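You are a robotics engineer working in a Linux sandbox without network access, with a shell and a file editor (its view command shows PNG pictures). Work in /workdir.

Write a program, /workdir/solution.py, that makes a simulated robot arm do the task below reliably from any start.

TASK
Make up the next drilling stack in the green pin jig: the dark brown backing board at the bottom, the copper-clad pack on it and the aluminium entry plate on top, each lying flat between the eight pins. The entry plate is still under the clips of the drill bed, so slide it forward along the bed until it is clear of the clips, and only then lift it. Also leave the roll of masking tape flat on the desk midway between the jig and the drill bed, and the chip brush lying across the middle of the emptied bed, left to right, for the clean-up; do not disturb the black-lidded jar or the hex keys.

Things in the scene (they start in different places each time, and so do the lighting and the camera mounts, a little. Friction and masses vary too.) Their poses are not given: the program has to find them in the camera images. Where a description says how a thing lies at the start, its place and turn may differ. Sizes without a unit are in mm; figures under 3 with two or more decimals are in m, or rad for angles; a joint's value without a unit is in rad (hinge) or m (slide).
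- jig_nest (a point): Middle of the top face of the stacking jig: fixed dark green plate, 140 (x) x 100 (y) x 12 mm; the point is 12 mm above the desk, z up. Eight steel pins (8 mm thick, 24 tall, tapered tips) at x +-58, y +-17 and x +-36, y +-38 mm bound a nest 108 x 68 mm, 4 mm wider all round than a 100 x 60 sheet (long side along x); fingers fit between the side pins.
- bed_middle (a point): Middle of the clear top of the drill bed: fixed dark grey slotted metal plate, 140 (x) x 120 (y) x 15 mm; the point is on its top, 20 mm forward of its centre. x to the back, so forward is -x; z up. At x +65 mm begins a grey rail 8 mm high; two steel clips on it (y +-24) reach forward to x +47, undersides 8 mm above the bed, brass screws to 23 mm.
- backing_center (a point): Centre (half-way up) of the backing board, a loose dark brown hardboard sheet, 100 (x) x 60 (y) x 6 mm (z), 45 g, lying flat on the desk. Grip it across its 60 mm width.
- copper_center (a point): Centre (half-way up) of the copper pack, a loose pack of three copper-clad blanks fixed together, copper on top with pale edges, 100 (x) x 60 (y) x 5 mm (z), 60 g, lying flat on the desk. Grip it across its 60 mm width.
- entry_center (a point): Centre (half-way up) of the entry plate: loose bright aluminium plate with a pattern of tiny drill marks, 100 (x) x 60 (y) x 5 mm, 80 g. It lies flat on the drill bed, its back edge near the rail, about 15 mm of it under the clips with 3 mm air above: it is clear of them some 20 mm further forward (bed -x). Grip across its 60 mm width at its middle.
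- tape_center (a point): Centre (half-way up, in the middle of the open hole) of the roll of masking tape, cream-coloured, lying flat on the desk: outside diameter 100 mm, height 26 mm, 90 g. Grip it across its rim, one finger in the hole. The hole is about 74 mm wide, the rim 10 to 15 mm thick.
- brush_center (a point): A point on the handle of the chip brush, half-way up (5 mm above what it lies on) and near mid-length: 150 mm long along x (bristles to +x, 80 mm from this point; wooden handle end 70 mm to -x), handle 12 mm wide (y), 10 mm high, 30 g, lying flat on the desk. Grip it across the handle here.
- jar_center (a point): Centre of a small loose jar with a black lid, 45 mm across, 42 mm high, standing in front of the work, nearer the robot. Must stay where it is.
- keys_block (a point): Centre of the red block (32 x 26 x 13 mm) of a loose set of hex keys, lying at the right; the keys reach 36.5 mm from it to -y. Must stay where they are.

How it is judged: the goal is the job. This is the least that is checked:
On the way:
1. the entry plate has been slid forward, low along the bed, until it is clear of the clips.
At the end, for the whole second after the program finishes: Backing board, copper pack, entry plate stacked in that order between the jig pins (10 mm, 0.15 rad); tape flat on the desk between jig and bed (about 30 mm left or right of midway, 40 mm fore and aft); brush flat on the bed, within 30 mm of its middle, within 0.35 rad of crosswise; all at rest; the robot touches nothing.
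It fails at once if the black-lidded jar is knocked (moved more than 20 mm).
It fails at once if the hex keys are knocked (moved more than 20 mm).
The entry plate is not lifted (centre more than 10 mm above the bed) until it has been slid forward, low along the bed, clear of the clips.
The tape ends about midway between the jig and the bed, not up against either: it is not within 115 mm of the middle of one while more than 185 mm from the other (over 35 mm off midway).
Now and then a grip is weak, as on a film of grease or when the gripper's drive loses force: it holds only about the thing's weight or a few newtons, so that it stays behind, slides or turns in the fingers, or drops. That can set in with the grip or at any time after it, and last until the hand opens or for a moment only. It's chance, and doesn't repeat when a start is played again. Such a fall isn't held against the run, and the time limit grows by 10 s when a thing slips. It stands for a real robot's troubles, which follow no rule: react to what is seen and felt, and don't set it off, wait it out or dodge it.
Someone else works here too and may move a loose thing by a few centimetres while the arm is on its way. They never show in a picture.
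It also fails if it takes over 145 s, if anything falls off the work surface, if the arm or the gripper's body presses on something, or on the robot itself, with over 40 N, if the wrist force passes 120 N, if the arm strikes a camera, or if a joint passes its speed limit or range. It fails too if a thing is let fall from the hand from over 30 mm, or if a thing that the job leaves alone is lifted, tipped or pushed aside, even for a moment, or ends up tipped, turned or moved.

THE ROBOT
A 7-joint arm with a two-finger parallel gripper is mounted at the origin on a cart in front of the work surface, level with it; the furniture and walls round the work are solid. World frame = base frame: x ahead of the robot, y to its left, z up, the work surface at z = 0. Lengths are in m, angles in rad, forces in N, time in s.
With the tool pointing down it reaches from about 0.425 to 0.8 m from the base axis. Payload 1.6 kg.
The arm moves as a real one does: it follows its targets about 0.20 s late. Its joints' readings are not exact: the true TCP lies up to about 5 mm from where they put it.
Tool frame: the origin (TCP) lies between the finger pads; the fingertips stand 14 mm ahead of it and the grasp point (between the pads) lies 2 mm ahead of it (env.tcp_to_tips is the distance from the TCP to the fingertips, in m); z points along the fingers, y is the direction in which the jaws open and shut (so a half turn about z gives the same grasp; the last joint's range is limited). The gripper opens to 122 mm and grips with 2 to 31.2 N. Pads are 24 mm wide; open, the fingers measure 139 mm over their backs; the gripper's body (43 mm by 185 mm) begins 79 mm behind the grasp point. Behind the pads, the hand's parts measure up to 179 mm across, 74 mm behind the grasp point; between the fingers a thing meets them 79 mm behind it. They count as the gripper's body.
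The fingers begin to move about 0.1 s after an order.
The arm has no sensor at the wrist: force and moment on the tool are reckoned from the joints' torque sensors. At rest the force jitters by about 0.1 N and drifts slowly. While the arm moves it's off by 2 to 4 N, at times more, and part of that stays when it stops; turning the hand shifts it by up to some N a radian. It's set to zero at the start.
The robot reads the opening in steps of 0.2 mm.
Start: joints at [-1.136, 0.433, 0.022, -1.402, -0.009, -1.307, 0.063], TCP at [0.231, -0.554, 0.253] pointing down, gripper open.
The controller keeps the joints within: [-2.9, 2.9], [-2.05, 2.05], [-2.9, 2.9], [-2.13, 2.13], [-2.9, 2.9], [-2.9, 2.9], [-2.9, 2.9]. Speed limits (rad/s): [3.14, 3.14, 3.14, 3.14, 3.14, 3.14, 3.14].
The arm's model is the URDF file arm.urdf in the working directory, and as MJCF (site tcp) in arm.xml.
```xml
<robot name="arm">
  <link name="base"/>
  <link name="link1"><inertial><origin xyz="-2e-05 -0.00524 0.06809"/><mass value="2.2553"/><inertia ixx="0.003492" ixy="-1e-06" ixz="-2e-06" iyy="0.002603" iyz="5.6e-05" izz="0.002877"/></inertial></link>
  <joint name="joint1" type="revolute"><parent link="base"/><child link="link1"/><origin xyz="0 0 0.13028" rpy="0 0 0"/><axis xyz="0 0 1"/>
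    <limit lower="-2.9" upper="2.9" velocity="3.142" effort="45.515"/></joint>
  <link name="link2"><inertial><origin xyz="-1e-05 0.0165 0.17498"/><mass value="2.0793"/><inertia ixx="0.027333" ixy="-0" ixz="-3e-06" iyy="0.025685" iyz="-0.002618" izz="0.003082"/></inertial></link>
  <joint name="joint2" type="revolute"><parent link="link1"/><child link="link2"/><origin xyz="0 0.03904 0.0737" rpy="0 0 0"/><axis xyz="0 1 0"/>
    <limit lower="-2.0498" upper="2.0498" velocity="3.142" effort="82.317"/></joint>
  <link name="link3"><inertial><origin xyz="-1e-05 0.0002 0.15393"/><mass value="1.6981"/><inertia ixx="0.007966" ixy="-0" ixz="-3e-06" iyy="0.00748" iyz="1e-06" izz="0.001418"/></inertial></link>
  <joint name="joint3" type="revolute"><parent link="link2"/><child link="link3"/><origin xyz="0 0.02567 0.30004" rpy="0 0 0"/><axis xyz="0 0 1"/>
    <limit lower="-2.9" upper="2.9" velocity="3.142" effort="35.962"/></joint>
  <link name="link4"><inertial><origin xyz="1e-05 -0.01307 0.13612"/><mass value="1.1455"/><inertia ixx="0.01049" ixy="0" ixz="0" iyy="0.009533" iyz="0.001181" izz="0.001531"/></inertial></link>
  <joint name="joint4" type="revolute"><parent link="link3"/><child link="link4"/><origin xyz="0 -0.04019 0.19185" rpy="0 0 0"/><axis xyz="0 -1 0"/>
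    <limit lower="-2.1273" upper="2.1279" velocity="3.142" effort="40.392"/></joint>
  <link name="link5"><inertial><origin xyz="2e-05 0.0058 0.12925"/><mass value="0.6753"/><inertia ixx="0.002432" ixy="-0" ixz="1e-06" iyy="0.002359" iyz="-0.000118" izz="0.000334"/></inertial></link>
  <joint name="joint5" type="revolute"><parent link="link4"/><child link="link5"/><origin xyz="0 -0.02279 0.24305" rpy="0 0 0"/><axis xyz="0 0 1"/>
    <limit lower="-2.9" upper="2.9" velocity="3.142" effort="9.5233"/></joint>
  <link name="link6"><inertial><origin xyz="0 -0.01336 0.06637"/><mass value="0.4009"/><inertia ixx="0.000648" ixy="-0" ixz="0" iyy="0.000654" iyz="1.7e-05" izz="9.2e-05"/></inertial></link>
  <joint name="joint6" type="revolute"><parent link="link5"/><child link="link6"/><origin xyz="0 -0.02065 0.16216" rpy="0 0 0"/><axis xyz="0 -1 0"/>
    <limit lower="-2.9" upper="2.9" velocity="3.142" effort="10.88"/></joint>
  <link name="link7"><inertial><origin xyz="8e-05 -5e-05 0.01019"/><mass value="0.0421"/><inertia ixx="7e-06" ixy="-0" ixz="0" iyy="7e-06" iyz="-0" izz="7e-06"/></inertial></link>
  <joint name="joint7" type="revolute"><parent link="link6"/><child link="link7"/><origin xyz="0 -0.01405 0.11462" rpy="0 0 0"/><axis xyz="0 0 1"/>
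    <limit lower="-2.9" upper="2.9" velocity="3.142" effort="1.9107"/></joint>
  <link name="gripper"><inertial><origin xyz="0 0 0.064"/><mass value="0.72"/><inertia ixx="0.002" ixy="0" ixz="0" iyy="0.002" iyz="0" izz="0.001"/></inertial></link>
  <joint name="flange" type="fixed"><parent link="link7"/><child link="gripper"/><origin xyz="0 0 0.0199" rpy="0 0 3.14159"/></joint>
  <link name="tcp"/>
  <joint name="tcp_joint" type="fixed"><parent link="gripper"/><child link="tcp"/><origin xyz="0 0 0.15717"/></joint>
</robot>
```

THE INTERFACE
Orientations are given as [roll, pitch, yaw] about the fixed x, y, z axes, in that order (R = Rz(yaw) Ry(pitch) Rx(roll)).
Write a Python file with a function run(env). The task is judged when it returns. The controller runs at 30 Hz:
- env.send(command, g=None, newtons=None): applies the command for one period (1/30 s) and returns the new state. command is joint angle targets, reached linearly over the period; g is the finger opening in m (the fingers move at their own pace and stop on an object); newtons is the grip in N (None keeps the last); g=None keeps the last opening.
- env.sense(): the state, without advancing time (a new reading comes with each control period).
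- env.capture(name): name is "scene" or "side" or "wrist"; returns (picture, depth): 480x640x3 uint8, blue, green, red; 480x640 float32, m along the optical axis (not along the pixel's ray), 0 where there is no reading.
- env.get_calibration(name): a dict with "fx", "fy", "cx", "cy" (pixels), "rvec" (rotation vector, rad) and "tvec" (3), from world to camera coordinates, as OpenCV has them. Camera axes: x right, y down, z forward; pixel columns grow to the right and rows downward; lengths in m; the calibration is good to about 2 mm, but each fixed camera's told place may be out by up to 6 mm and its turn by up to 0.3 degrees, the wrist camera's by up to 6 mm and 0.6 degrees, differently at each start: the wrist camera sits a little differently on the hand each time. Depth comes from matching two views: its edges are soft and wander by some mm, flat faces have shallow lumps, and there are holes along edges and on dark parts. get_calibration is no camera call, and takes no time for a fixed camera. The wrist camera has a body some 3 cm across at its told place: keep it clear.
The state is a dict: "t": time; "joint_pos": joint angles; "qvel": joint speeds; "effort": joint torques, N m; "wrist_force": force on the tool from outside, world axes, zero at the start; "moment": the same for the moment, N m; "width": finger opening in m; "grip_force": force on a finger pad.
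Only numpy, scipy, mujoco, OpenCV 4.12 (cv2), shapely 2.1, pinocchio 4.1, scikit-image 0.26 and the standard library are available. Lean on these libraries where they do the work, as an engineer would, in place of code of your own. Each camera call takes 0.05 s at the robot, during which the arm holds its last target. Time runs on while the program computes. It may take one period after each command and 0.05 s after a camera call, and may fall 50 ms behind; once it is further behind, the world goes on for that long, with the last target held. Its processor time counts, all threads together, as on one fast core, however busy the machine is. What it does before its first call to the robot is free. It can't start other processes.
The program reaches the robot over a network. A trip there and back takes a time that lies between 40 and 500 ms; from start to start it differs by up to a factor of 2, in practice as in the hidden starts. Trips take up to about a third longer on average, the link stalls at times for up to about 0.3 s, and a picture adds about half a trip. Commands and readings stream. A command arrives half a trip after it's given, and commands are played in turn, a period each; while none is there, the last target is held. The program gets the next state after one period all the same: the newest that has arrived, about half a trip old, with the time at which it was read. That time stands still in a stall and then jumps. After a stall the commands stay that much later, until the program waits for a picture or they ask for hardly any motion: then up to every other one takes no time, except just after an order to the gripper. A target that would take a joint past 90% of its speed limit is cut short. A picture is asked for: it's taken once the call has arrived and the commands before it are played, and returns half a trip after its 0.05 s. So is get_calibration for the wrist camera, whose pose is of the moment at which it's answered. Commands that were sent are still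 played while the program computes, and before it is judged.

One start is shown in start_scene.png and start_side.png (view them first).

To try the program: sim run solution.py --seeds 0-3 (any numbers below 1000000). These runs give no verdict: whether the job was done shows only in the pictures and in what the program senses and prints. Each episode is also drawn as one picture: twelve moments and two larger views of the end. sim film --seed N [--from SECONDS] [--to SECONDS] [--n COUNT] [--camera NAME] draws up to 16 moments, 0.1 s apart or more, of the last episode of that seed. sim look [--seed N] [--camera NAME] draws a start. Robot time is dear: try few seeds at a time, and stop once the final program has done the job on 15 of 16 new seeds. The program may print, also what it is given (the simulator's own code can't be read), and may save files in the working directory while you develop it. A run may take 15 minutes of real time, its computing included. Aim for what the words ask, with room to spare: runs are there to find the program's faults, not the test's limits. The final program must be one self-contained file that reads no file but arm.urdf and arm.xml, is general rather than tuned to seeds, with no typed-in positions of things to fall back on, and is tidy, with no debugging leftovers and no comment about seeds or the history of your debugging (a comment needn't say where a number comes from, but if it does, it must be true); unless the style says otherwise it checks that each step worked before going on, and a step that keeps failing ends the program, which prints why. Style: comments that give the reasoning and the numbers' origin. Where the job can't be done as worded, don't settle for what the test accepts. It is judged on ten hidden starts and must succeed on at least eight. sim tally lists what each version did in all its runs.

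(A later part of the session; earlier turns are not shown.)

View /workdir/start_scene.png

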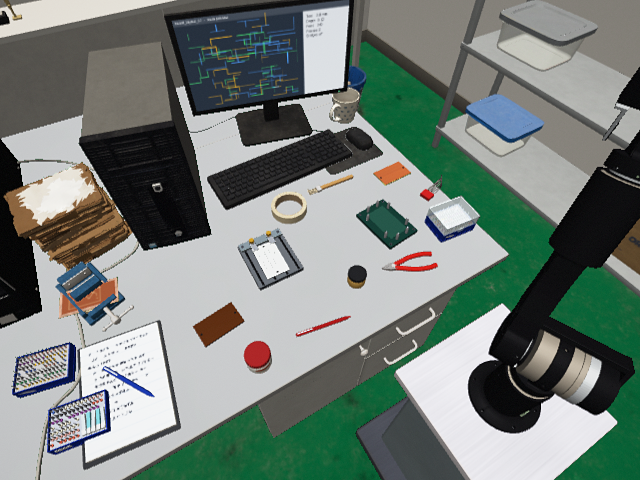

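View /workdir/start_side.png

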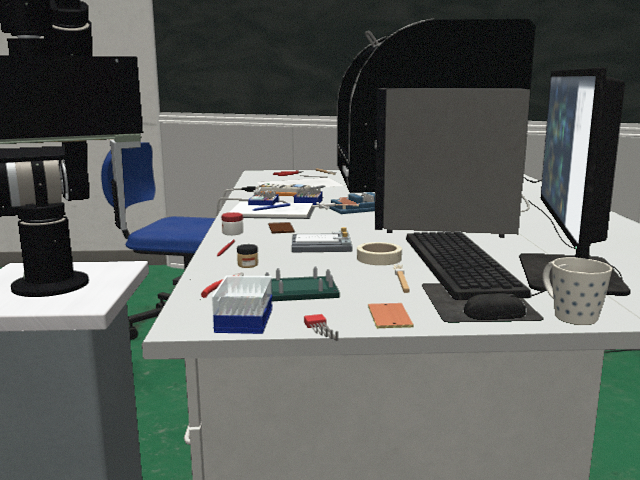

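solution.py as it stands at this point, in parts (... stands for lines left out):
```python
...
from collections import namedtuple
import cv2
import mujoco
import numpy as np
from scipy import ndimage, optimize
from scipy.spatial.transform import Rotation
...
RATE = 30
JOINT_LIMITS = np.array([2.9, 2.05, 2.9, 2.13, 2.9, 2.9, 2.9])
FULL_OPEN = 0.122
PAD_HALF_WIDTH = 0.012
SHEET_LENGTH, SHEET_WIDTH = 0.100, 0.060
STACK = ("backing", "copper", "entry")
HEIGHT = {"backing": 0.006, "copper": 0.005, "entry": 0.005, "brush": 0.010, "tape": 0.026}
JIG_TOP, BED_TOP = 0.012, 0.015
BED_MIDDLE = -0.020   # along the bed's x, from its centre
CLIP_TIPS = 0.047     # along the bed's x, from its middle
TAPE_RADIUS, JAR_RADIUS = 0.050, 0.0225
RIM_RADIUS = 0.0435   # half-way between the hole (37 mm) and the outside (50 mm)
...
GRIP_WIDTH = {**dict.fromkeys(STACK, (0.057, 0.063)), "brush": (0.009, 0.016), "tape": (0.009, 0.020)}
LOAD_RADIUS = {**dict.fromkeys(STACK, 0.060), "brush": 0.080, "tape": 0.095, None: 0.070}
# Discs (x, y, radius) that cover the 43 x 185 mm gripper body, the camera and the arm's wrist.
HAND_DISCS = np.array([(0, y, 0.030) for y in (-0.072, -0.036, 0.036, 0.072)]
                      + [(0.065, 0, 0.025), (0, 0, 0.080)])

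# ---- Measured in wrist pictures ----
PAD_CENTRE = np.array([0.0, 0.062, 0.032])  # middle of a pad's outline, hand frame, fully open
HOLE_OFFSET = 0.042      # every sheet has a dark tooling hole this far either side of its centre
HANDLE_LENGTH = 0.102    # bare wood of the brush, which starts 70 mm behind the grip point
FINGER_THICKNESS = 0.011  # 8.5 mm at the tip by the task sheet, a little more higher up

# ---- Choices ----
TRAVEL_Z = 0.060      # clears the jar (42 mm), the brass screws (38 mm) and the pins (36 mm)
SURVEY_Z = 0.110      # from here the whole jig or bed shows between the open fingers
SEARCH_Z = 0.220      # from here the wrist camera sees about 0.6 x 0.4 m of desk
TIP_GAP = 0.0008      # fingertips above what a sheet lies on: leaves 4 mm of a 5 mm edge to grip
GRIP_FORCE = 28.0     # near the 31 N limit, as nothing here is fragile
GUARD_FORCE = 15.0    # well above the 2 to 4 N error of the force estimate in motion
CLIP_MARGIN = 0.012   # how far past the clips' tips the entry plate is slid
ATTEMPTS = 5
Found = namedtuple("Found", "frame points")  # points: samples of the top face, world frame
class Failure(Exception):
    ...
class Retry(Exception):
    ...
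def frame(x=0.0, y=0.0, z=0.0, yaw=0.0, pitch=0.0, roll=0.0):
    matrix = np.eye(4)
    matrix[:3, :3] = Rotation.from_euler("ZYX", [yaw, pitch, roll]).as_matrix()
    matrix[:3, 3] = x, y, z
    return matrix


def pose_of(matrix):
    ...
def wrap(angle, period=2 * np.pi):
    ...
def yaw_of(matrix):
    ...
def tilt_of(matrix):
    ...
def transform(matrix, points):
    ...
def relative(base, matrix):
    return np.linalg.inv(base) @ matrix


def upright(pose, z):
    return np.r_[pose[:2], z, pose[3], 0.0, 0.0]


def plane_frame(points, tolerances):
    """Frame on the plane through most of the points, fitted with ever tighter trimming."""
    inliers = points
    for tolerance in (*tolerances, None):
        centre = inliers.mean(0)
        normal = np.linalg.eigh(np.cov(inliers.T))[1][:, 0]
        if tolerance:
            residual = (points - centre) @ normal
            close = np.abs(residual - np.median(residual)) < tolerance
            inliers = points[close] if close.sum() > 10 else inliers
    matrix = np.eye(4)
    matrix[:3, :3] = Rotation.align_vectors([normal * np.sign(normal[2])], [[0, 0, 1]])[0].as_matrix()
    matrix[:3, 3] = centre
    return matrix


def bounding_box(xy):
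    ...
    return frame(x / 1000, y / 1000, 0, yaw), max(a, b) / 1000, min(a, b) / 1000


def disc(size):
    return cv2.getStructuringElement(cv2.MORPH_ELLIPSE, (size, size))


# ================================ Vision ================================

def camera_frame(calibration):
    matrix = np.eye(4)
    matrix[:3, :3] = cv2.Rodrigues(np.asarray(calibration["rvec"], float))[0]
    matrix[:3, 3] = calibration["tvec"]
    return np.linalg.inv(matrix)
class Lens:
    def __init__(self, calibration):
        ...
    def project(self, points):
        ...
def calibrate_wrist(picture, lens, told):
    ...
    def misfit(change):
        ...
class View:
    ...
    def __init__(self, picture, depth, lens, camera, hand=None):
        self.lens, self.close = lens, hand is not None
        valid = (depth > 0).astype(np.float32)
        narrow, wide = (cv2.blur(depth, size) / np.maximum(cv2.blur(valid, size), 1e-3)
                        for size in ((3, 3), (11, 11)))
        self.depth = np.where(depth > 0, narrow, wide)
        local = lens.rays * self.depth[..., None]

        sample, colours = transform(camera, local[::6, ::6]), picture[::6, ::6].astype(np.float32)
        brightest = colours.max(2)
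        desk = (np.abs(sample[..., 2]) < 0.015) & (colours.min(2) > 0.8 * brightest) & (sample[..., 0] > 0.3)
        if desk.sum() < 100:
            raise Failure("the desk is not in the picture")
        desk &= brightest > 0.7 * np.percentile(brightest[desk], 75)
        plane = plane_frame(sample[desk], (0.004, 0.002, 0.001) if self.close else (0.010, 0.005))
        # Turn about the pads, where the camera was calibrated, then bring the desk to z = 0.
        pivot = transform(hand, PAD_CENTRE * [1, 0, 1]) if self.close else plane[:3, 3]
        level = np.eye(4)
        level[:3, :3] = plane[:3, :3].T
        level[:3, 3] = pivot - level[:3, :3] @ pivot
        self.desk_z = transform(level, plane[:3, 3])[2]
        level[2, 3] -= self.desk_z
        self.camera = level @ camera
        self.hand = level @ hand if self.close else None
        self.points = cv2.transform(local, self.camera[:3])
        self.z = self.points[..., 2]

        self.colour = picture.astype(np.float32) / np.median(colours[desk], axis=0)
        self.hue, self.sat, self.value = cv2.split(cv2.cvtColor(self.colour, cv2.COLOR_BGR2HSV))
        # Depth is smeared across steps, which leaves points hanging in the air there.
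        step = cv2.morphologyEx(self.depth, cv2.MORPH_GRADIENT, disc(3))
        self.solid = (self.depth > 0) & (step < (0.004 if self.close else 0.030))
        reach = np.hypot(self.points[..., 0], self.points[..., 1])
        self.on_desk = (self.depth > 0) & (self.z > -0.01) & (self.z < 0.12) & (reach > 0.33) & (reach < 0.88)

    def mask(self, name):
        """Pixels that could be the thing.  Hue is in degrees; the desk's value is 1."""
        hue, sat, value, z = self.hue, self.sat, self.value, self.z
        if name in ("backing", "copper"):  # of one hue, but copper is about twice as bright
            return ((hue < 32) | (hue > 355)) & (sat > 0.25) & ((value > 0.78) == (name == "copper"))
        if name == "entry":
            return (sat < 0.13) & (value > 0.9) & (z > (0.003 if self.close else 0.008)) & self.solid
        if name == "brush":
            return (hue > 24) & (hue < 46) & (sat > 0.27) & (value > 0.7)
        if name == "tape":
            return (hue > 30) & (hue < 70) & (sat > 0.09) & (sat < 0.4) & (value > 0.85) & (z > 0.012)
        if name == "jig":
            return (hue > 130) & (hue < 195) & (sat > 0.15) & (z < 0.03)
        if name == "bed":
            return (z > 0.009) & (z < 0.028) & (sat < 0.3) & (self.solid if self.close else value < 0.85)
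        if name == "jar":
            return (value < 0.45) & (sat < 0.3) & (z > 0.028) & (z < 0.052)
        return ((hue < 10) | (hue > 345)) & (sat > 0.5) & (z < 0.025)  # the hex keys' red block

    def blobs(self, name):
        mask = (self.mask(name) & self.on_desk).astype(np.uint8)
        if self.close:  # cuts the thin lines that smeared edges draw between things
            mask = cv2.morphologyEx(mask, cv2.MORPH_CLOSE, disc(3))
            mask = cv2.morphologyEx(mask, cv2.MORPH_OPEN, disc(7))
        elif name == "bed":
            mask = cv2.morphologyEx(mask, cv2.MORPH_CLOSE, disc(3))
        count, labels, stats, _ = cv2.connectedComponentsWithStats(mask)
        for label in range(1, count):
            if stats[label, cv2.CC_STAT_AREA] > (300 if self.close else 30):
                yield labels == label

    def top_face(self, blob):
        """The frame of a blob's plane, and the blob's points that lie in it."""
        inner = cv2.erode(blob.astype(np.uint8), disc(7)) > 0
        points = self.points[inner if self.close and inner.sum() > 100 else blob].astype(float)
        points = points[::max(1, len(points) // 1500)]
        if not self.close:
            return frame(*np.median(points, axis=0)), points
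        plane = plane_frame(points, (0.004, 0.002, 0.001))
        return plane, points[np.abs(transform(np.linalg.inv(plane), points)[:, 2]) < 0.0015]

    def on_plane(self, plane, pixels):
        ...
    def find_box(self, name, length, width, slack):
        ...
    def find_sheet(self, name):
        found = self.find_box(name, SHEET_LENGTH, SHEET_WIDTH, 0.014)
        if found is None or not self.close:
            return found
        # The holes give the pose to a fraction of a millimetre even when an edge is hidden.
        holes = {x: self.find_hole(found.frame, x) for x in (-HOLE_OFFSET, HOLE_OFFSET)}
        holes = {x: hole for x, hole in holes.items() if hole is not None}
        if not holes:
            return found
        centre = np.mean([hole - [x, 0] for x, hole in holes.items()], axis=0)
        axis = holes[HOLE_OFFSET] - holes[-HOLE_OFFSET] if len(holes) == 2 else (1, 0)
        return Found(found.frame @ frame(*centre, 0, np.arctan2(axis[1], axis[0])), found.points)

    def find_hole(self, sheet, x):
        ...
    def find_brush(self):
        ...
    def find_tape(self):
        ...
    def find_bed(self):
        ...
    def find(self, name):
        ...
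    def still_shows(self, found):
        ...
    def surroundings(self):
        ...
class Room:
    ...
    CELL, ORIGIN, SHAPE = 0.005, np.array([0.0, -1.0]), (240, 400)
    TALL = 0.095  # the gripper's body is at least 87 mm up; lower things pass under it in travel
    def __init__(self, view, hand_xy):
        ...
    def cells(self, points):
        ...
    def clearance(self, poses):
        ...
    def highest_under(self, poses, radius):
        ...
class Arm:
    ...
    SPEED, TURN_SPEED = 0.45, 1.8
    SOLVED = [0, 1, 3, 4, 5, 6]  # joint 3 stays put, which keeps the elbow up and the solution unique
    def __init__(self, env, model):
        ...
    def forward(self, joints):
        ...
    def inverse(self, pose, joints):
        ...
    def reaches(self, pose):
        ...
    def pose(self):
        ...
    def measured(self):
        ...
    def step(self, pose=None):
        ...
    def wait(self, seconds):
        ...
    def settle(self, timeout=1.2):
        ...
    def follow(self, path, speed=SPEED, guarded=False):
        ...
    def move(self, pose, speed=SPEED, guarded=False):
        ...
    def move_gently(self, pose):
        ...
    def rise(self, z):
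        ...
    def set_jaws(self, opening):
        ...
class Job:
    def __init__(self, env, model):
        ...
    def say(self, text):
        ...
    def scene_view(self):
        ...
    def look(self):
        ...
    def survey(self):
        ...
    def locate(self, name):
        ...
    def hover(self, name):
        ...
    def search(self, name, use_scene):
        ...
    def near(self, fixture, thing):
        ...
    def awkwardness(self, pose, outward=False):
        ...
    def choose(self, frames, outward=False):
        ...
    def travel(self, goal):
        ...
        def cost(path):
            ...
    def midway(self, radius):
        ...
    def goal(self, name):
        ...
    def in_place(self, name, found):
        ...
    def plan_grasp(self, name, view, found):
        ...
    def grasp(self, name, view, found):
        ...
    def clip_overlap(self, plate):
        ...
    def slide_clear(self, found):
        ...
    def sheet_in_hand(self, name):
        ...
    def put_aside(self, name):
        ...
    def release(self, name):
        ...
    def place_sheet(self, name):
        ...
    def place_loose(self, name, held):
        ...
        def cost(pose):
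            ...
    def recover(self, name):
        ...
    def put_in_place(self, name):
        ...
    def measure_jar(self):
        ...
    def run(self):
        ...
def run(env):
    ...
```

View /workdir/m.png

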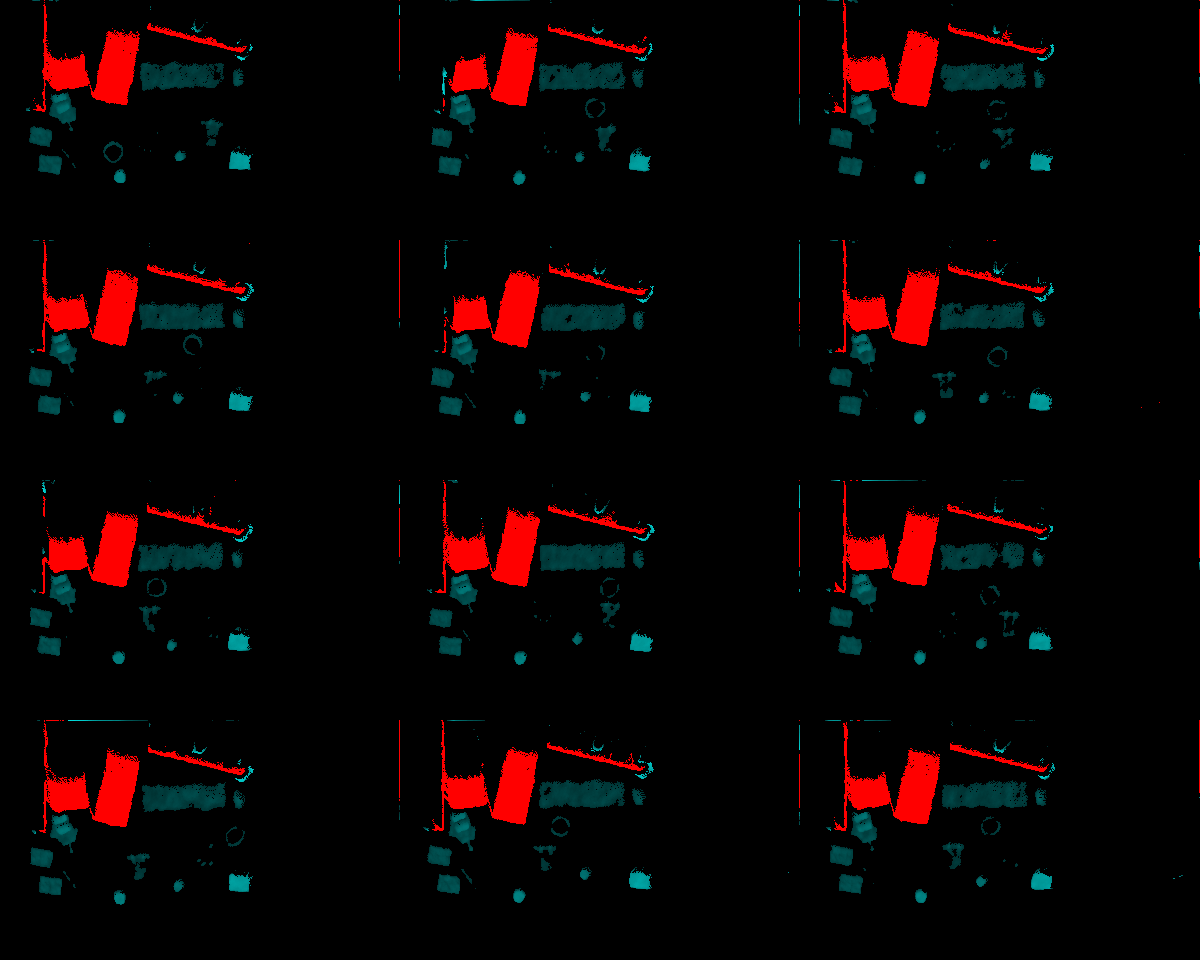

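```bash
cd /workdir; cat >> t1.py <<'E'
n,cam,im,dp,c,st=S['bed90'];h=arm.forward(st['joint_pos']);v=s.View(im,dp,L,h@M,h)
for p in[(280,320),(230,300),(350,300),(190,310),(215,283),(280,235),(280,150)]:print(p,v.hue[p],v.sat[p],v.value[p],v.z[p])
o=im.copy();o[v.mask('entry')]=(0,0,255);cv2.imwrite('m.png',cv2.resize(np.hstack([im[130:400,190:450],o[130:400,190:450]]),None,fx=3,fy=3))
E
python t1.py | tail -7
```

View /workdir/m.png

```text
(280, 320) 237.0175 0.0320826 1.2238806 0.020431694
(230, 300) 224.15097 0.024123736 1.261194 0.020428305
(350, 300) 237.35303 0.031701624 0.24626866 0.020301035
(190, 310) 208.05759 0.068982616 0.92537314 0.023463381
(215, 283) 232.17392 0.030263139 1.1343284 0.026018128
(280, 235) 289.38425 0.09090904 0.1641791 0.015283692
(280, 150) 0.0 0.00022784442 1.0076923 0.0004684703
```

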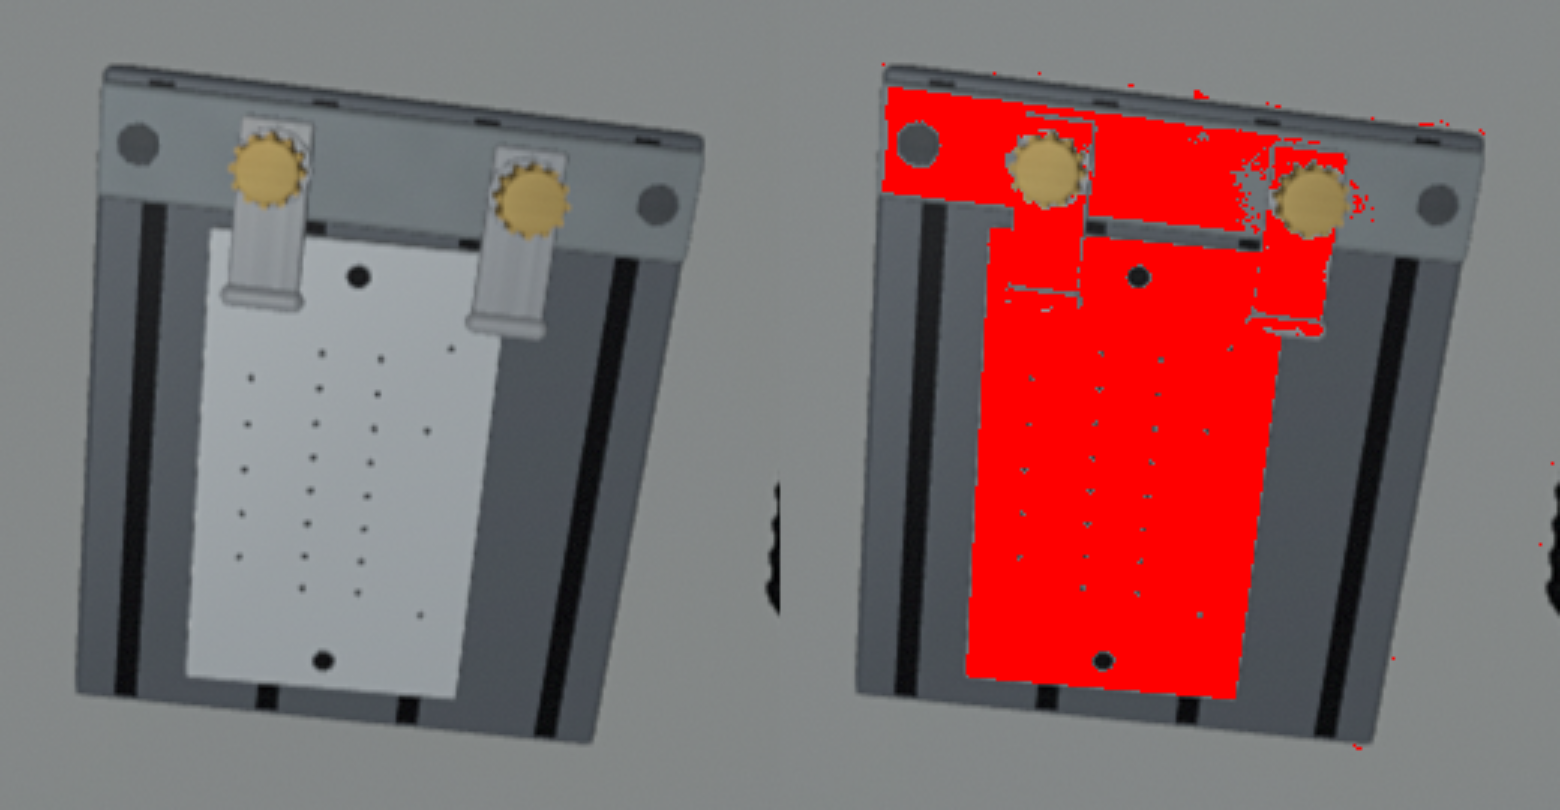

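```bash
cd /workdir; python - <<'E'
s=open('solution.py').read()
def rep(a,b):
    global s
    assert s.count(a)==1,(s.count(a),a)
    s=s.replace(a,b)
a=s.index('def plane_frame');b=s.index('    matrix = np.eye(4)\n    matrix[:3, :3] = Rotation.align')
s=s[:a]+'''def plane_frame(points, tolerance):
    """Frame on the plane that most of the points lie in: RANSAC, then least squares."""
    a, b, c = points[np.random.default_rng(0).integers(len(points), size=(3, 60))]
    normals = np.cross(b - a, c - a)
    size = np.linalg.norm(normals, axis=1)
    close = np.abs(points @ normals.T - np.sum(a * normals, axis=1)) < tolerance * size
    inliers = points[close[:, np.argmax(close.sum(0))]]
    for _ in range(2):
        centre = inliers.mean(0)
        normal = np.linalg.eigh(np.cov(inliers.T))[1][:, 0]
        inliers = points[np.abs((points - centre) @ normal) < tolerance]
'''+s[b:]
rep("(0.004, 0.002, 0.001) if self.close else (0.010, 0.005))","0.001 if self.close else 0.005)")
rep("plane_frame(points, (0.004, 0.002, 0.001))","plane_frame(points, 0.0008)")
rep("[0.0, 0.062, 0.032]","[0.0, 0.062, 0.0325]")
rep("HOLE_OFFSET = 0.042","HOLE_OFFSET = 0.043")
rep('''        count, labels, stats, _ = cv2.connectedComponentsWithStats(mask)
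        for label in range(1, count):
            if stats[label, cv2.CC_STAT_AREA] > (300 if self.close else 30):
                yield labels == label
''','''        for blob in components(mask, 300 if self.close else 30):
            if name == "entry" and self.close:
                # The rail and the clips are as pale as the plate, but 3 mm and more above it.
                plane = self.top_face(blob)[0]
                flat = blob & (np.abs(self.points @ plane[:3, 2] - plane[:3, 3] @ plane[:3, 2]) < 0.0015)
                yield from components(cv2.morphologyEx(flat.astype(np.uint8), cv2.MORPH_OPEN, disc(11)), 300)
            else:
                yield blob
''')
rep('''# ================================ Vision''','''def components(mask, least_area):
    count, labels, stats, _ = cv2.connectedComponentsWithStats(mask)
    return (labels == i for i in range(1, count) if stats[i, cv2.CC_STAT_AREA] > least_area)


# ================================ Vision''')
rep('''        if not holes:
            return found
''','''        if not holes:
            return None
''')
rep('''        return Found(found.frame @ frame(*centre, 0, np''','''        if len(holes) == 2 and abs(np.linalg.norm(axis) - 2 * HOLE_OFFSET) > 0.003:
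            return None
        return Found(found.frame @ frame(*centre, 0, np''')
rep('''            return (sat < 0.13) & (value > 0.9) & (z > (0.003 if self.close else 0.008)) & self.solid
''','''            if self.close:
                return (sat < 0.13) & (value > 0.85) & (z > 0.003) & self.solid
            return (sat < 0.13) & (value > 1.08) & (z < 0.045)
''')
open('solution.py','w').write(s)
E
python t1.py | grep -o -E "^[a-z0-9]+ [0-9. ]+$|entry.*"
cat > dev.py <<'E'
import pickle,os,time,sys,traceback
src=open('solution.py').read();ns={'__name__':'sol'};exec(compile(src,'solution.py','exec'),ns)
class Rec:
    def __init__(s,e):s.e=e;s.tcp_to_tips=e.tcp_to_tips;s.shots=[];s.log=[];s.cal={}
    def sense(s):return s.e.sense()
    def send(s,q,g=None,n=None):
        r=s.e.send(q,g,n);s.log.append((q.copy(),g,r));return r
    def capture(s,n):
        r=s.e.capture(n);s.shots.append((n,r[0],r[1],s.e.sense()));return r
    def get_calibration(s,n):
        s.cal[n]=s.e.get_calibration(n);return s.cal[n]
def run(env):
    r=Rec(env)
    try:ns['run'](r)
    except Exception:traceback.print_exc(file=sys.stdout)
    finally:
        f=f'data/r{os.getpid()}.pkl';print(f);pickle.dump((r.cal,r.shots,r.log),open(f,'wb'))
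E
sim run dev.py --seeds 0-1
```

```text
entry [ 0.518 -0.062] 0.07 0.06445094
entry [ 0.493 -0.026] 0.07 0.064879954
entry [ 0.49  -0.032] 0.07 0.06449045
entry [0.471 0.235] 0.06 0.0647627
entry [0.473 0.266] 0.07 0.065065034
entry [0.458 0.273] 0.07 0.06545248
entry [0.492 0.26 ] 0.07 0.065903336
entry [ 0.511 -0.046] 0.06 0.06371988
entry [ 0.469 -0.046] 0.06 0.065251805
entry [0.452 0.299] 0.06 0.06445334
entry [0.495 0.266] 0.06 0.068001404
entry [0.507 0.224] 0.06 0.06476729
jig130 2.5 0.06
jig80 2.37 0.028
jig80r 2.39 0.032
jig80l 2.39 0.034
bed90 2.76 0.033
entry [ 477.25   262.724   20.224 -106.017   -0.039   -1.48 ] 0.025 [array([-42.841,   0.038]), array([42.923,  0.032])]
tape 3.2 0.033
brush 3.17 0.035
back 3.39 0.047
copper 3.12 0.038
copper25 3.17 0.034
touch 3.19 0.031
grip 3.19 0.035
held 3.4 0.034
heldjig 1.97 0.026
seed 0: ran (76.93 s, 0.21 s of it while the program computed)
  peaks (forces smoothed over 0.04 s; joint_speed as a share of its limit): {'wrist_N': 12.53, 'joint_speed': 0.56}
  printed:
     19.3 s  backing: in place, off by [ 0.2 -0.2  0.3] mm
     34.2 s  copper: in place, off by [ 0.  -0.5  0.2] mm
     41.5 s  entry: it was not seen to come clear of the clips; looking again
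     49.2 s  entry: it was not seen to come clear of the clips; looking again
     57.1 s  entry: it was not seen to come clear of the clips; looking again
     64.5 s  entry: it was not seen to come clear of the clips; looking again
     72.6 s  entry: it was not seen to come clear of the clips; looking again
    Stopped: the entry is not in place after 5 tries
    data/r1428.pkl
seed 1: ran (84.38 s, 0.17 s of it while the program computed)
  peaks (forces smoothed over 0.04 s; joint_speed as a share of its limit): {'wrist_N': 7.61, 'joint_speed': 0.57}
  printed:
     19.9 s  backing: in place, off by [-0.1 -0.1  0.2] mm
     34.3 s  copper: in place, off by [-0.1 -0.1  0.2] mm
     41.9 s  entry: slid 9 mm clear of the clips
     48.4 s  entry: in place, off by [-0.   0.   0.2] mm
     61.2 s  brush: in place, off by [0.6 0.7 0. ] mm
     76.7 s  tape: in place, off by [-2.6  0.7  0.1] mm
     79.6 s  brush: in place, off by [0.7 0.7 0.1] mm
     83.0 s  entry: in place, off by [0.3 0.3 0.2] mm
     83.0 s  done
    data/r1429.pkl
seed 0 drawn, picture: /workdir/pics/film_16_0.png
seed 1 drawn, picture: /workdir/pics/film_16_1.png
2 run
```

View /workdir/pics/film_16_1.png

```bash
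cd /workdir; cat > rp.py <<'E'
import pickle,sys,numpy as np,mujoco,cv2
import solution as s
np.set_printoptions(precision=1,suppress=True,linewidth=200)
class E:
    tcp_to_tips=.014
    def __init__(s,st):s.st=st
    def sense(s):return s.st
m=mujoco.MjModel.from_xml_path('arm.xml')
def load(f):
    cal,shots,log=pickle.load(open(f,'rb'));arm=s.Arm(E(shots[0][3]),m);L=s.Lens(cal['wrist'])
    M=s.calibrate_wrist(shots[0][1],L,s.relative(arm.forward(arm.joints),s.camera_frame(cal['wrist'])))
    def view(x):
        h=arm.forward(x[3]['joint_pos']);return s.View(x[1],x[2],L,h@M,h)
    return [x for x in shots[1:] if x[0]=='wrist'],view,log,arm
if __name__=='__main__':
    shots,view,log,arm=load(sys.argv[1]);t0,t1=map(float,sys.argv[2:4]);name=sys.argv[4];I=[]
    for x in shots:
        if t0<=x[3]['t']<=t1:
            v=view(x);F=v.find(name);print(x[3]['t'],'hand',s.pose_of(v.hand)*1e3,name,s.pose_of(F.frame)*1e3 if F else None,'w',x[3]['width'],x[3]['grip_force'])
            o=cv2.convertScaleAbs(x[1],alpha=1.3)
            for b in v.blobs(name):cv2.drawContours(o,cv2.findContours(b.astype('u1'),1,1)[0],-1,(255,0,255),1)
            cv2.putText(o,'%.1f'%x[3]['t'],(5,470),0,.8,(0,255,255),2);I.append(o)
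    I=I[:9]
    while len(I)%3:I.append(I[0]*0)
    cv2.imwrite('m.png',np.vstack([np.hstack(I[i:i+3]) for i in range(0,len(I),3)]))
E
python rp.py data/r1428.pkl 35 50 entry
```

View /workdir/m.png

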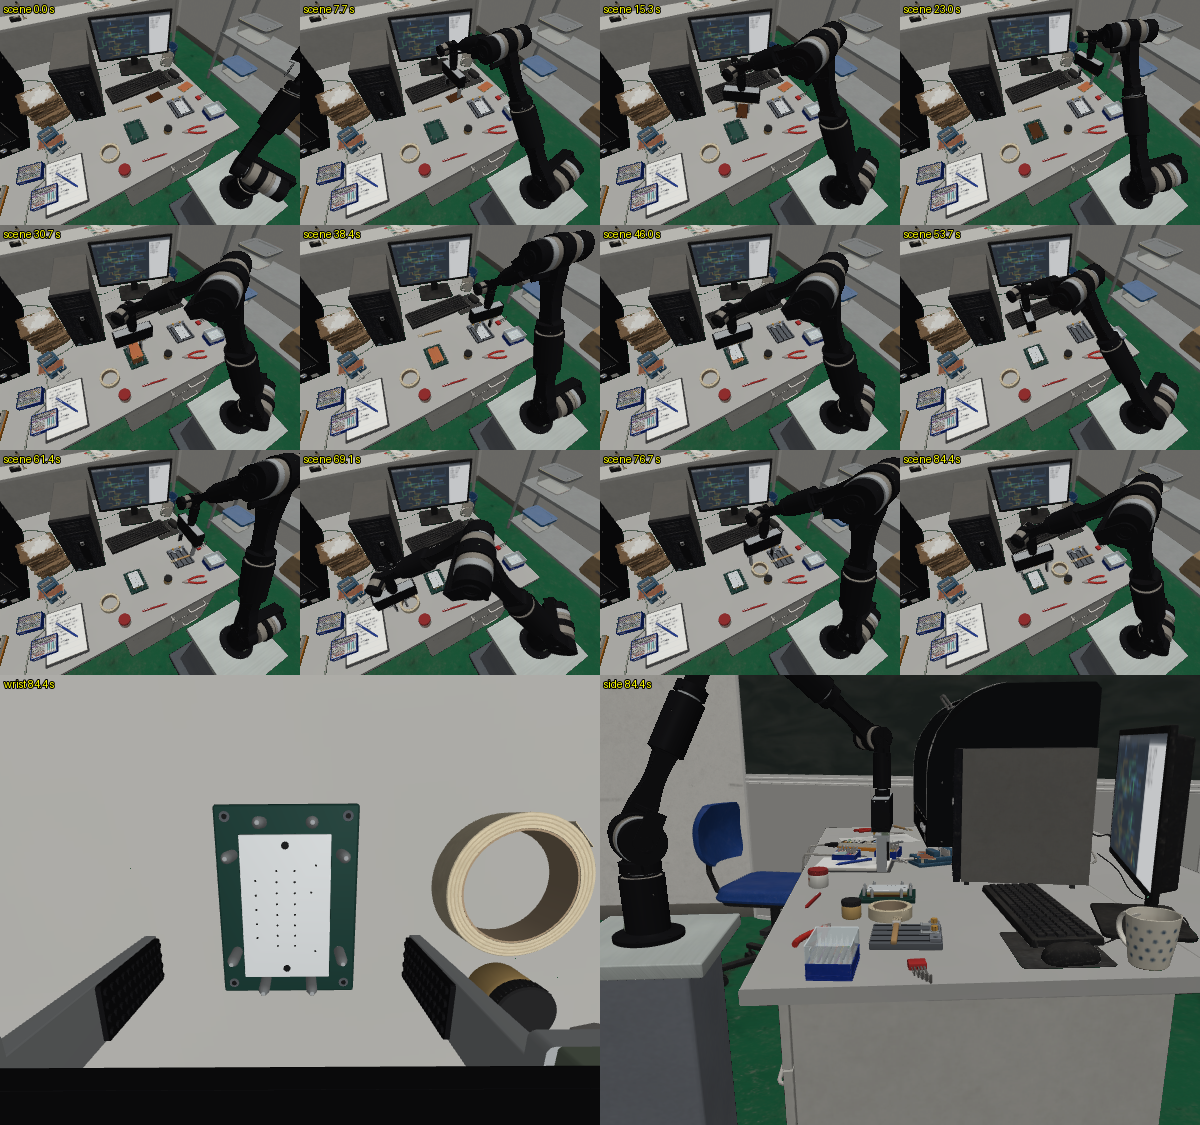

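```text
36.1333 hand [ 456.4  260.8   74.6 -121.3   -1.1   -5.7] entry [ 477.2  262.6   20.3 -105.5    0.2   -0.3] w 0.121923 0.0
39.0167 hand [ 477.4  262.3   16.2 -105.8   -1.2   -6.4] entry [ 477.3  262.9   20.2 -106.1    0.3   -0.1] w 0.086013 0.0
41.4667 hand [ 455.7  264.8   15.9 -105.3  -10.5   -8.7] entry [ 455.7  264.8   20.2 -105.5   -0.7    0.2] w 0.059337 27.999772131443024
44.15 hand [ 469.8  262.4   75.1 -107.4   -1.4   -6.2] entry [ 455.5  264.9   20.2 -107.4    0.4    0.5] w 0.121923 0.0
47.2667 hand [ 455.5  264.8   16.4 -107.2   -1.1   -6.3] entry [ 455.7  264.9   20.2 -106.    -0.2    0. ] w 0.086013 0.0
49.1833 hand [ 455.5  264.8   16.1 -105.8  -11.6   -9. ] entry [ 455.7  264.8   20.2 -105.4    0.7   -0.5] w 0.059166 28.00000646450811
```

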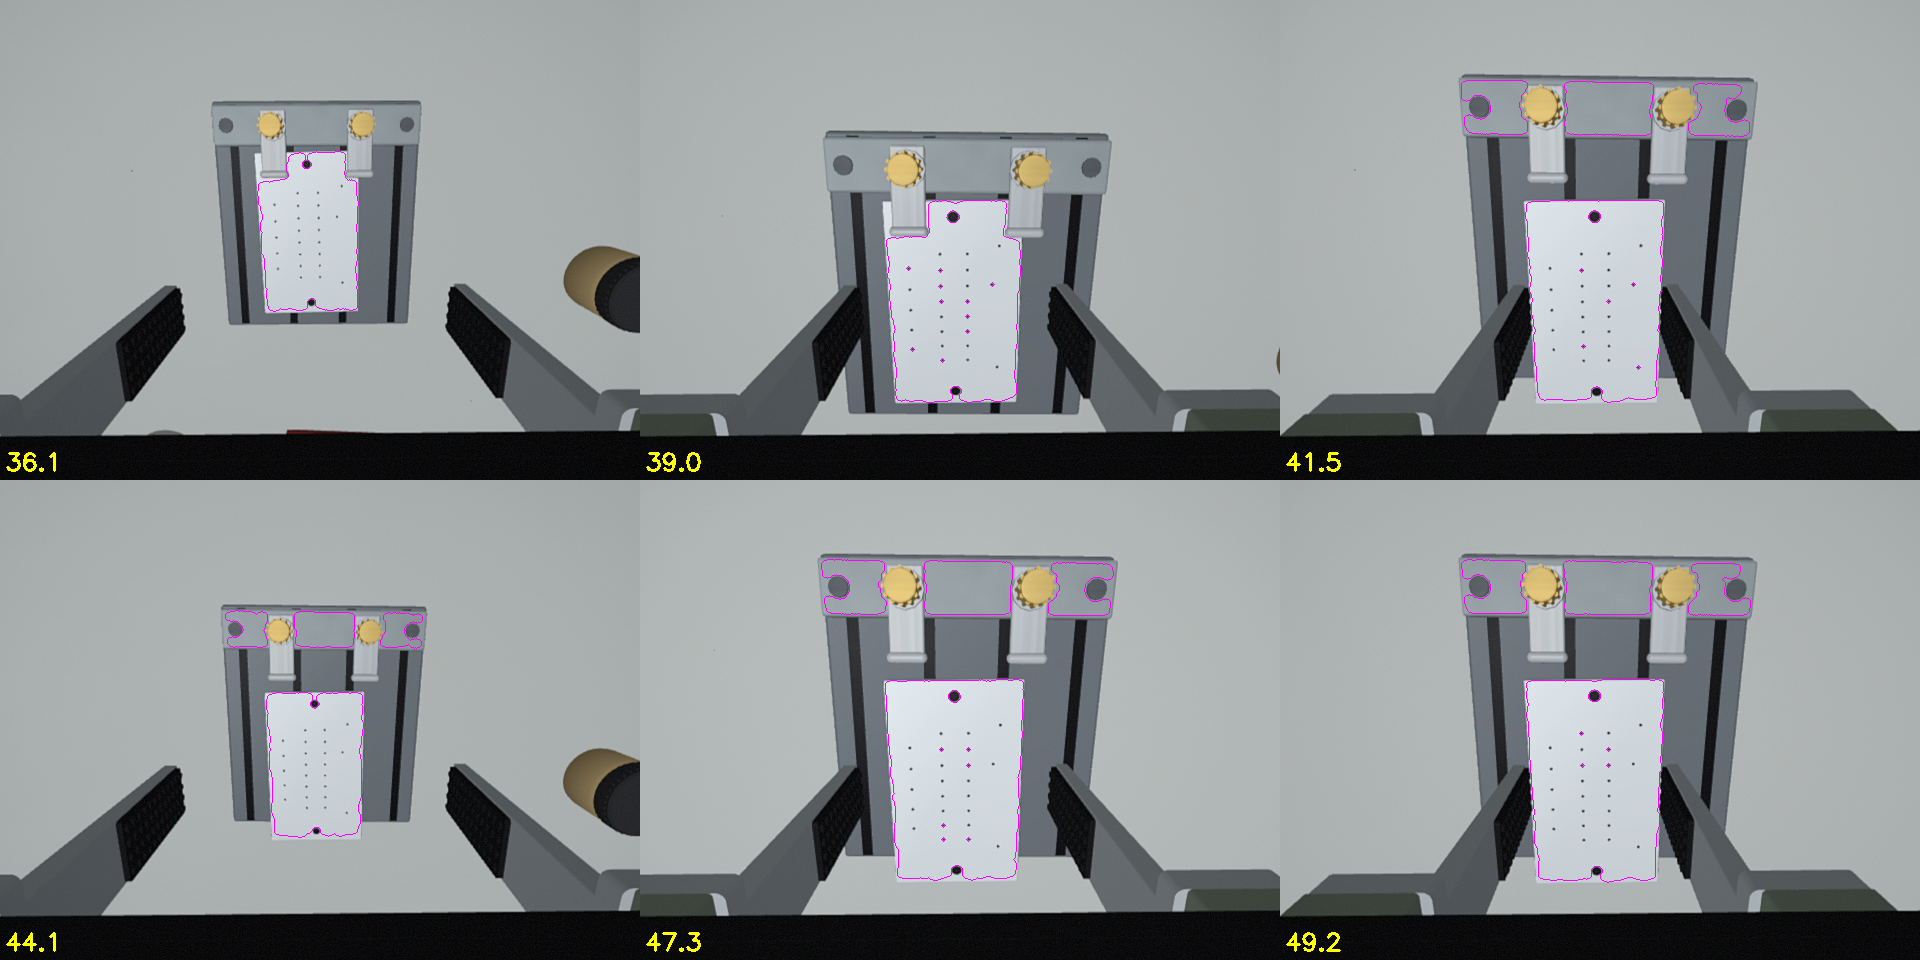

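```bash
cd /workdir; cat > lg.py <<'E'
from rp import *
shots,view,log,arm=load(sys.argv[1]);t0,t1=map(float,sys.argv[2:4])
for q,g,r in log[::int(sys.argv[4])]:
    if t0<r['t']<t1:
        a=s.pose_of(arm.forward(q));b=s.pose_of(arm.forward(r['joint_pos']));print('%.2f'%r['t'],a[:3]*1e3,(b-a)*1e3,r['wrist_force'],'%.1f %.1f'%(r['width']*1e3,r['grip_force']))
E
python lg.py data/r1428.pkl 38.5 41.6 2; echo; python lg.py data/r1428.pkl 47.2 49.3 3
```

```text
38.57 [477.2 262.6  18.6] [ 0.1 -0.2  1.3 -0.2 -0.1 -0.3] [-5.6 -1.3  0.5] 86.0 0.0
38.63 [477.2 262.6  18.6] [ 0.2 -0.1  0.7 -0.2 -0.3 -0.1] [-6.3 -1.1 -0.2] 86.0 0.0
38.69 [477.2 262.6  18.6] [ 0.2 -0.1  0.5 -0.2 -0.4 -0. ] [-6.1 -0.9 -0. ] 86.0 0.0
38.76 [477.2 262.6  18.6] [ 0.2 -0.2  0.3 -0.3 -0.4 -0. ] [-5.7 -1.3  0.2] 86.0 0.0
38.83 [477.2 262.6  18.6] [ 0.2 -0.1  0.2 -0.2 -0.4 -0. ] [-5.8 -1.3  0. ] 86.0 0.0
39.04 [477.2 262.6  18.6] [ 0.1 -0.2  0.1 -0.3 -0.3 -0.1] [-5.7 -0.8 -0. ] 86.0 0.0
39.12 [477.2 262.6  18.6] [ 0.1 -0.2  0.1 -0.3 -0.3 -0.1] [-5.9 -0.5  0.2] 86.0 0.0
39.17 [477.2 262.6  18.6] [ 0.1 -0.2  0.1 -0.3 -0.2 -0.1] [-5.8 -0.4  0.1] 86.0 0.0
39.25 [477.2 262.6  18.6] [ 0.1 -0.2  0.  -0.3 -0.2 -0.2] [-6.  -0.6  0.2] 78.1 0.0
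39.32 [477.2 262.6  18.6] [ 0.1 -0.2  0.  -0.3 -0.2 -0.2] [-5.9 -0.6  0.2] 66.3 0.0
39.38 [477.2 262.6  18.6] [ 0.1 -0.   0.   0.  -0.4  0.1] [-5.7 -0.5  0.2] 59.3 28.0
39.45 [477.2 262.6  18.6] [ 0.1  0.   0.   0.  -0.4  0.2] [-5.7 -0.8  0.3] 59.2 28.0
39.51 [477.2 262.6  18.6] [ 0.1  0.   0.   0.  -0.3  0.2] [-5.7 -0.6  0.3] 59.2 28.0
39.58 [477.  262.6  18.6] [ 0.4 -0.   0.   0.  -0.3  0.2] [-5.5 -0.5  0.2] 59.2 28.0
39.64 [475.7 262.8  18.6] [ 1.7 -0.2  0.   0.  -0.3  0.2] [-5.5 -0.5  0.3] 59.2 28.0
39.71 [472.8 263.2  18.6] [ 4.6 -0.5  0.   0.  -0.3  0.2] [-5.6 -0.6  0.3] 59.2 28.0
39.78 [468.6 263.7  18.6] [ 8.8 -1.1  0.  -0.  -0.8  0.4] [-5.6 -0.5  1.7] 59.2 28.0
39.84 [463.6 264.3  18.6] [13.8 -1.7 -0.  -0.  -1.9  0.7] [-5.2  0.2  4.3] 59.2 28.0
39.92 [458.6 264.9  18.6] [18.7 -2.3 -0.1  0.1 -4.9  0.8] [-4.3  0.5  9.1] 59.3 28.0
39.98 [454.4 265.4  18.6] [22.2 -2.8 -0.1  1.2 -9.8 -1.5] [-2.6 -1.1  7.7] 59.3 28.0
40.04 [451.5 265.8  18.6] [21.3 -3.1 -0.1 -0.3 -9.2 -1.9] [-2.7 -1.4  7.6] 59.3 28.0
40.12 [450.1 266.   18.6] [17.7 -2.6 -0.1 -0.1 -9.  -1.9] [-4.1 -2.3  7.9] 59.3 28.0
40.18 [449.9 266.   18.6] [13.8 -2.  -0.2  0.2 -8.7 -2. ] [-2.7 -1.2  8.4] 59.3 28.0
40.25 [449.9 266.   18.6] [10.5 -1.5 -0.2  0.4 -8.6 -2. ] [-3.4 -3.3  8.2] 59.3 28.0
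40.32 [449.9 266.   18.6] [ 8.3 -1.2 -0.2  0.5 -8.5 -2. ] [-3.6 -1.9  7.7] 59.3 28.0
40.38 [449.9 266.   18.6] [ 7.  -1.1 -0.2  0.5 -8.6 -2. ] [-2.6 -1.4  8.4] 59.3 28.0
40.44 [449.9 266.   18.6] [ 6.5 -1.  -0.2  0.5 -8.7 -1.9] [-3.6 -1.   8.9] 59.3 28.0
40.51 [449.9 266.   18.6] [ 6.1 -1.  -0.2  0.4 -8.8 -1.9] [-3.7 -1.1  8.8] 59.3 28.0
40.58 [449.9 266.   18.6] [ 5.9 -0.9 -0.2  0.4 -8.8 -1.9] [-3.1 -0.6  8.7] 59.3 28.0
40.65 [449.9 266.   18.6] [ 5.9 -0.9 -0.2  0.3 -8.9 -1.8] [-3.2 -0.4  9.1] 59.3 28.0
40.72 [449.9 266.   18.6] [ 5.8 -0.9 -0.2  0.3 -8.9 -1.8] [-3.2 -0.5  9. ] 59.3 28.0
40.78 [449.9 266.   18.6] [ 5.8 -0.9 -0.2  0.3 -8.9 -1.8] [-3.1 -0.5  8.9] 59.3 28.0
40.85 [449.9 266.   18.6] [ 5.8 -0.9 -0.2  0.3 -8.9 -1.8] [-3.3 -0.3  8.9] 59.3 28.0
40.91 [449.9 266.   18.6] [ 5.8 -0.9 -0.2  0.3 -8.9 -1.8] [-3.3 -0.4  9. ] 59.3 28.0
40.98 [449.9 266.   18.6] [ 5.8 -0.9 -0.2  0.3 -8.9 -1.8] [-3.3 -0.4  8.9] 59.3 28.0
41.05 [451.1 265.8  18.5] [ 4.6 -0.7 -0.1  0.2 -7.1 -1.4] [-3.3 -0.4  9. ] 59.3 28.0
41.12 [454.5 265.2  18.4] [ 1.2 -0.2 -0.   0.1 -1.9 -0.4] [-3.3 -0.3  9.1] 59.3 28.0
41.17 [455.7 265.1  18.4] [ 0.  0.  0.  0. -0.  0.] [-3.3 -0.3  9.1] 59.3 28.0
41.24 [455.7 265.1  18.4] [ 0.  -0.  -0.   0.  -0.3 -0.4] [-3.8 -0.2  9.3] 59.3 28.0
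41.32 [455.7 265.1  18.4] [ 0.   0.  -0.  -0.2 -0.4 -0.2] [-4.1 -0.6  9.8] 59.3 28.0
41.53 [455.7 265.1  18.4] [ 0.  -0.  -0.  -0.2 -0.5 -0.1] [-4.7 -0.6 10.2] 59.3 28.0
41.59 [455.7 265.1  18.4] [ 0.  -0.  -0.  -0.2 -0.6 -0.3] [-4.8 -0.7 10.1] 59.3 28.0

47.33 [455.5 264.9  18.7] [-0.   0.1  0.1  0.2 -0.   0.2] [-5.6 -1.1  1.2] 86.0 0.0
47.43 [455.5 264.9  18.7] [-0.   0.1  0.   0.2 -0.   0.1] [-5.5 -1.1  1. ] 85.7 0.0
47.52 [455.5 264.9  18.7] [-0.   0.1  0.   0.2  0.   0.1] [-5.5 -1.1  0.8] 73.9 0.0
47.62 [455.5 264.9  18.7] [-0.   0.1 -0.   0.1  0.   0.1] [-5.5 -1.4  0.9] 59.3 28.0
47.73 [455.5 264.9  18.7] [-0.   0.1 -0.   0.   0.   0.1] [-5.7 -1.4  0.9] 59.2 28.0
47.83 [453.7 265.1  18.7] [ 1.7 -0.1  0.   0.   0.   0.2] [-5.7 -1.4  0.9] 59.2 28.0
47.92 [449.9 265.6  18.7] [ 5.6 -0.6  0.   0.   0.   0.1] [-5.5 -1.4  0.8] 59.2 28.0
48.03 [449.9 265.6  18.7] [ 5.5 -0.6 -0.1 -0.  -2.7  0.3] [-4.4 -2.3  6. ] 59.2 28.0
48.13 [449.9 265.6  18.7] [ 5.6 -0.6 -0.1  0.4 -6.8 -1.7] [-5.9 -3.  10.6] 59.2 28.0
48.23 [449.9 265.6  18.7] [ 5.6 -0.5 -0.2  1.6 -8.7 -1.8] [-5.9 -3.1 11. ] 59.2 28.0
48.33 [449.9 265.6  18.7] [ 5.6 -0.5 -0.2  1.6 -9.6 -1.3] [-5.8 -3.1 11.3] 59.2 28.0
48.42 [449.9 265.6  18.7] [ 5.6 -0.5 -0.2  1.5 -9.9 -1.2] [-5.8 -2.8 11.2] 59.2 28.0
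48.53 [449.9 265.6  18.7] [  5.6  -0.5  -0.2   1.5 -10.1  -1.1] [-5.7 -3.  11.2] 59.2 28.0
48.62 [449.9 265.6  18.7] [  5.6  -0.5  -0.2   1.5 -10.1  -1.1] [-5.7 -3.  11.2] 59.2 28.0
48.73 [449.9 265.6  18.7] [  5.6  -0.5  -0.2   1.5 -10.1  -1.1] [-5.6 -2.9 11.3] 59.2 28.0
48.83 [453.7 265.2  18.6] [ 1.8 -0.2 -0.1  0.5 -3.2 -0.3] [-5.6 -2.9 11.3] 59.2 28.0
48.92 [455.5 265.   18.5] [-0.  0. -0.  0. -0. -0.] [-5.8 -2.8 11.5] 59.2 28.0
49.02 [455.5 265.   18.5] [ 0.   0.   0.   0.2 -0.6 -1.3] [-5.8 -2.7 11.5] 59.2 28.0
49.28 [455.5 265.   18.5] [ 0.   0.   0.  -0.1 -0.7 -1.5] [-6.3 -2.7 11.7] 59.2 28.0
```

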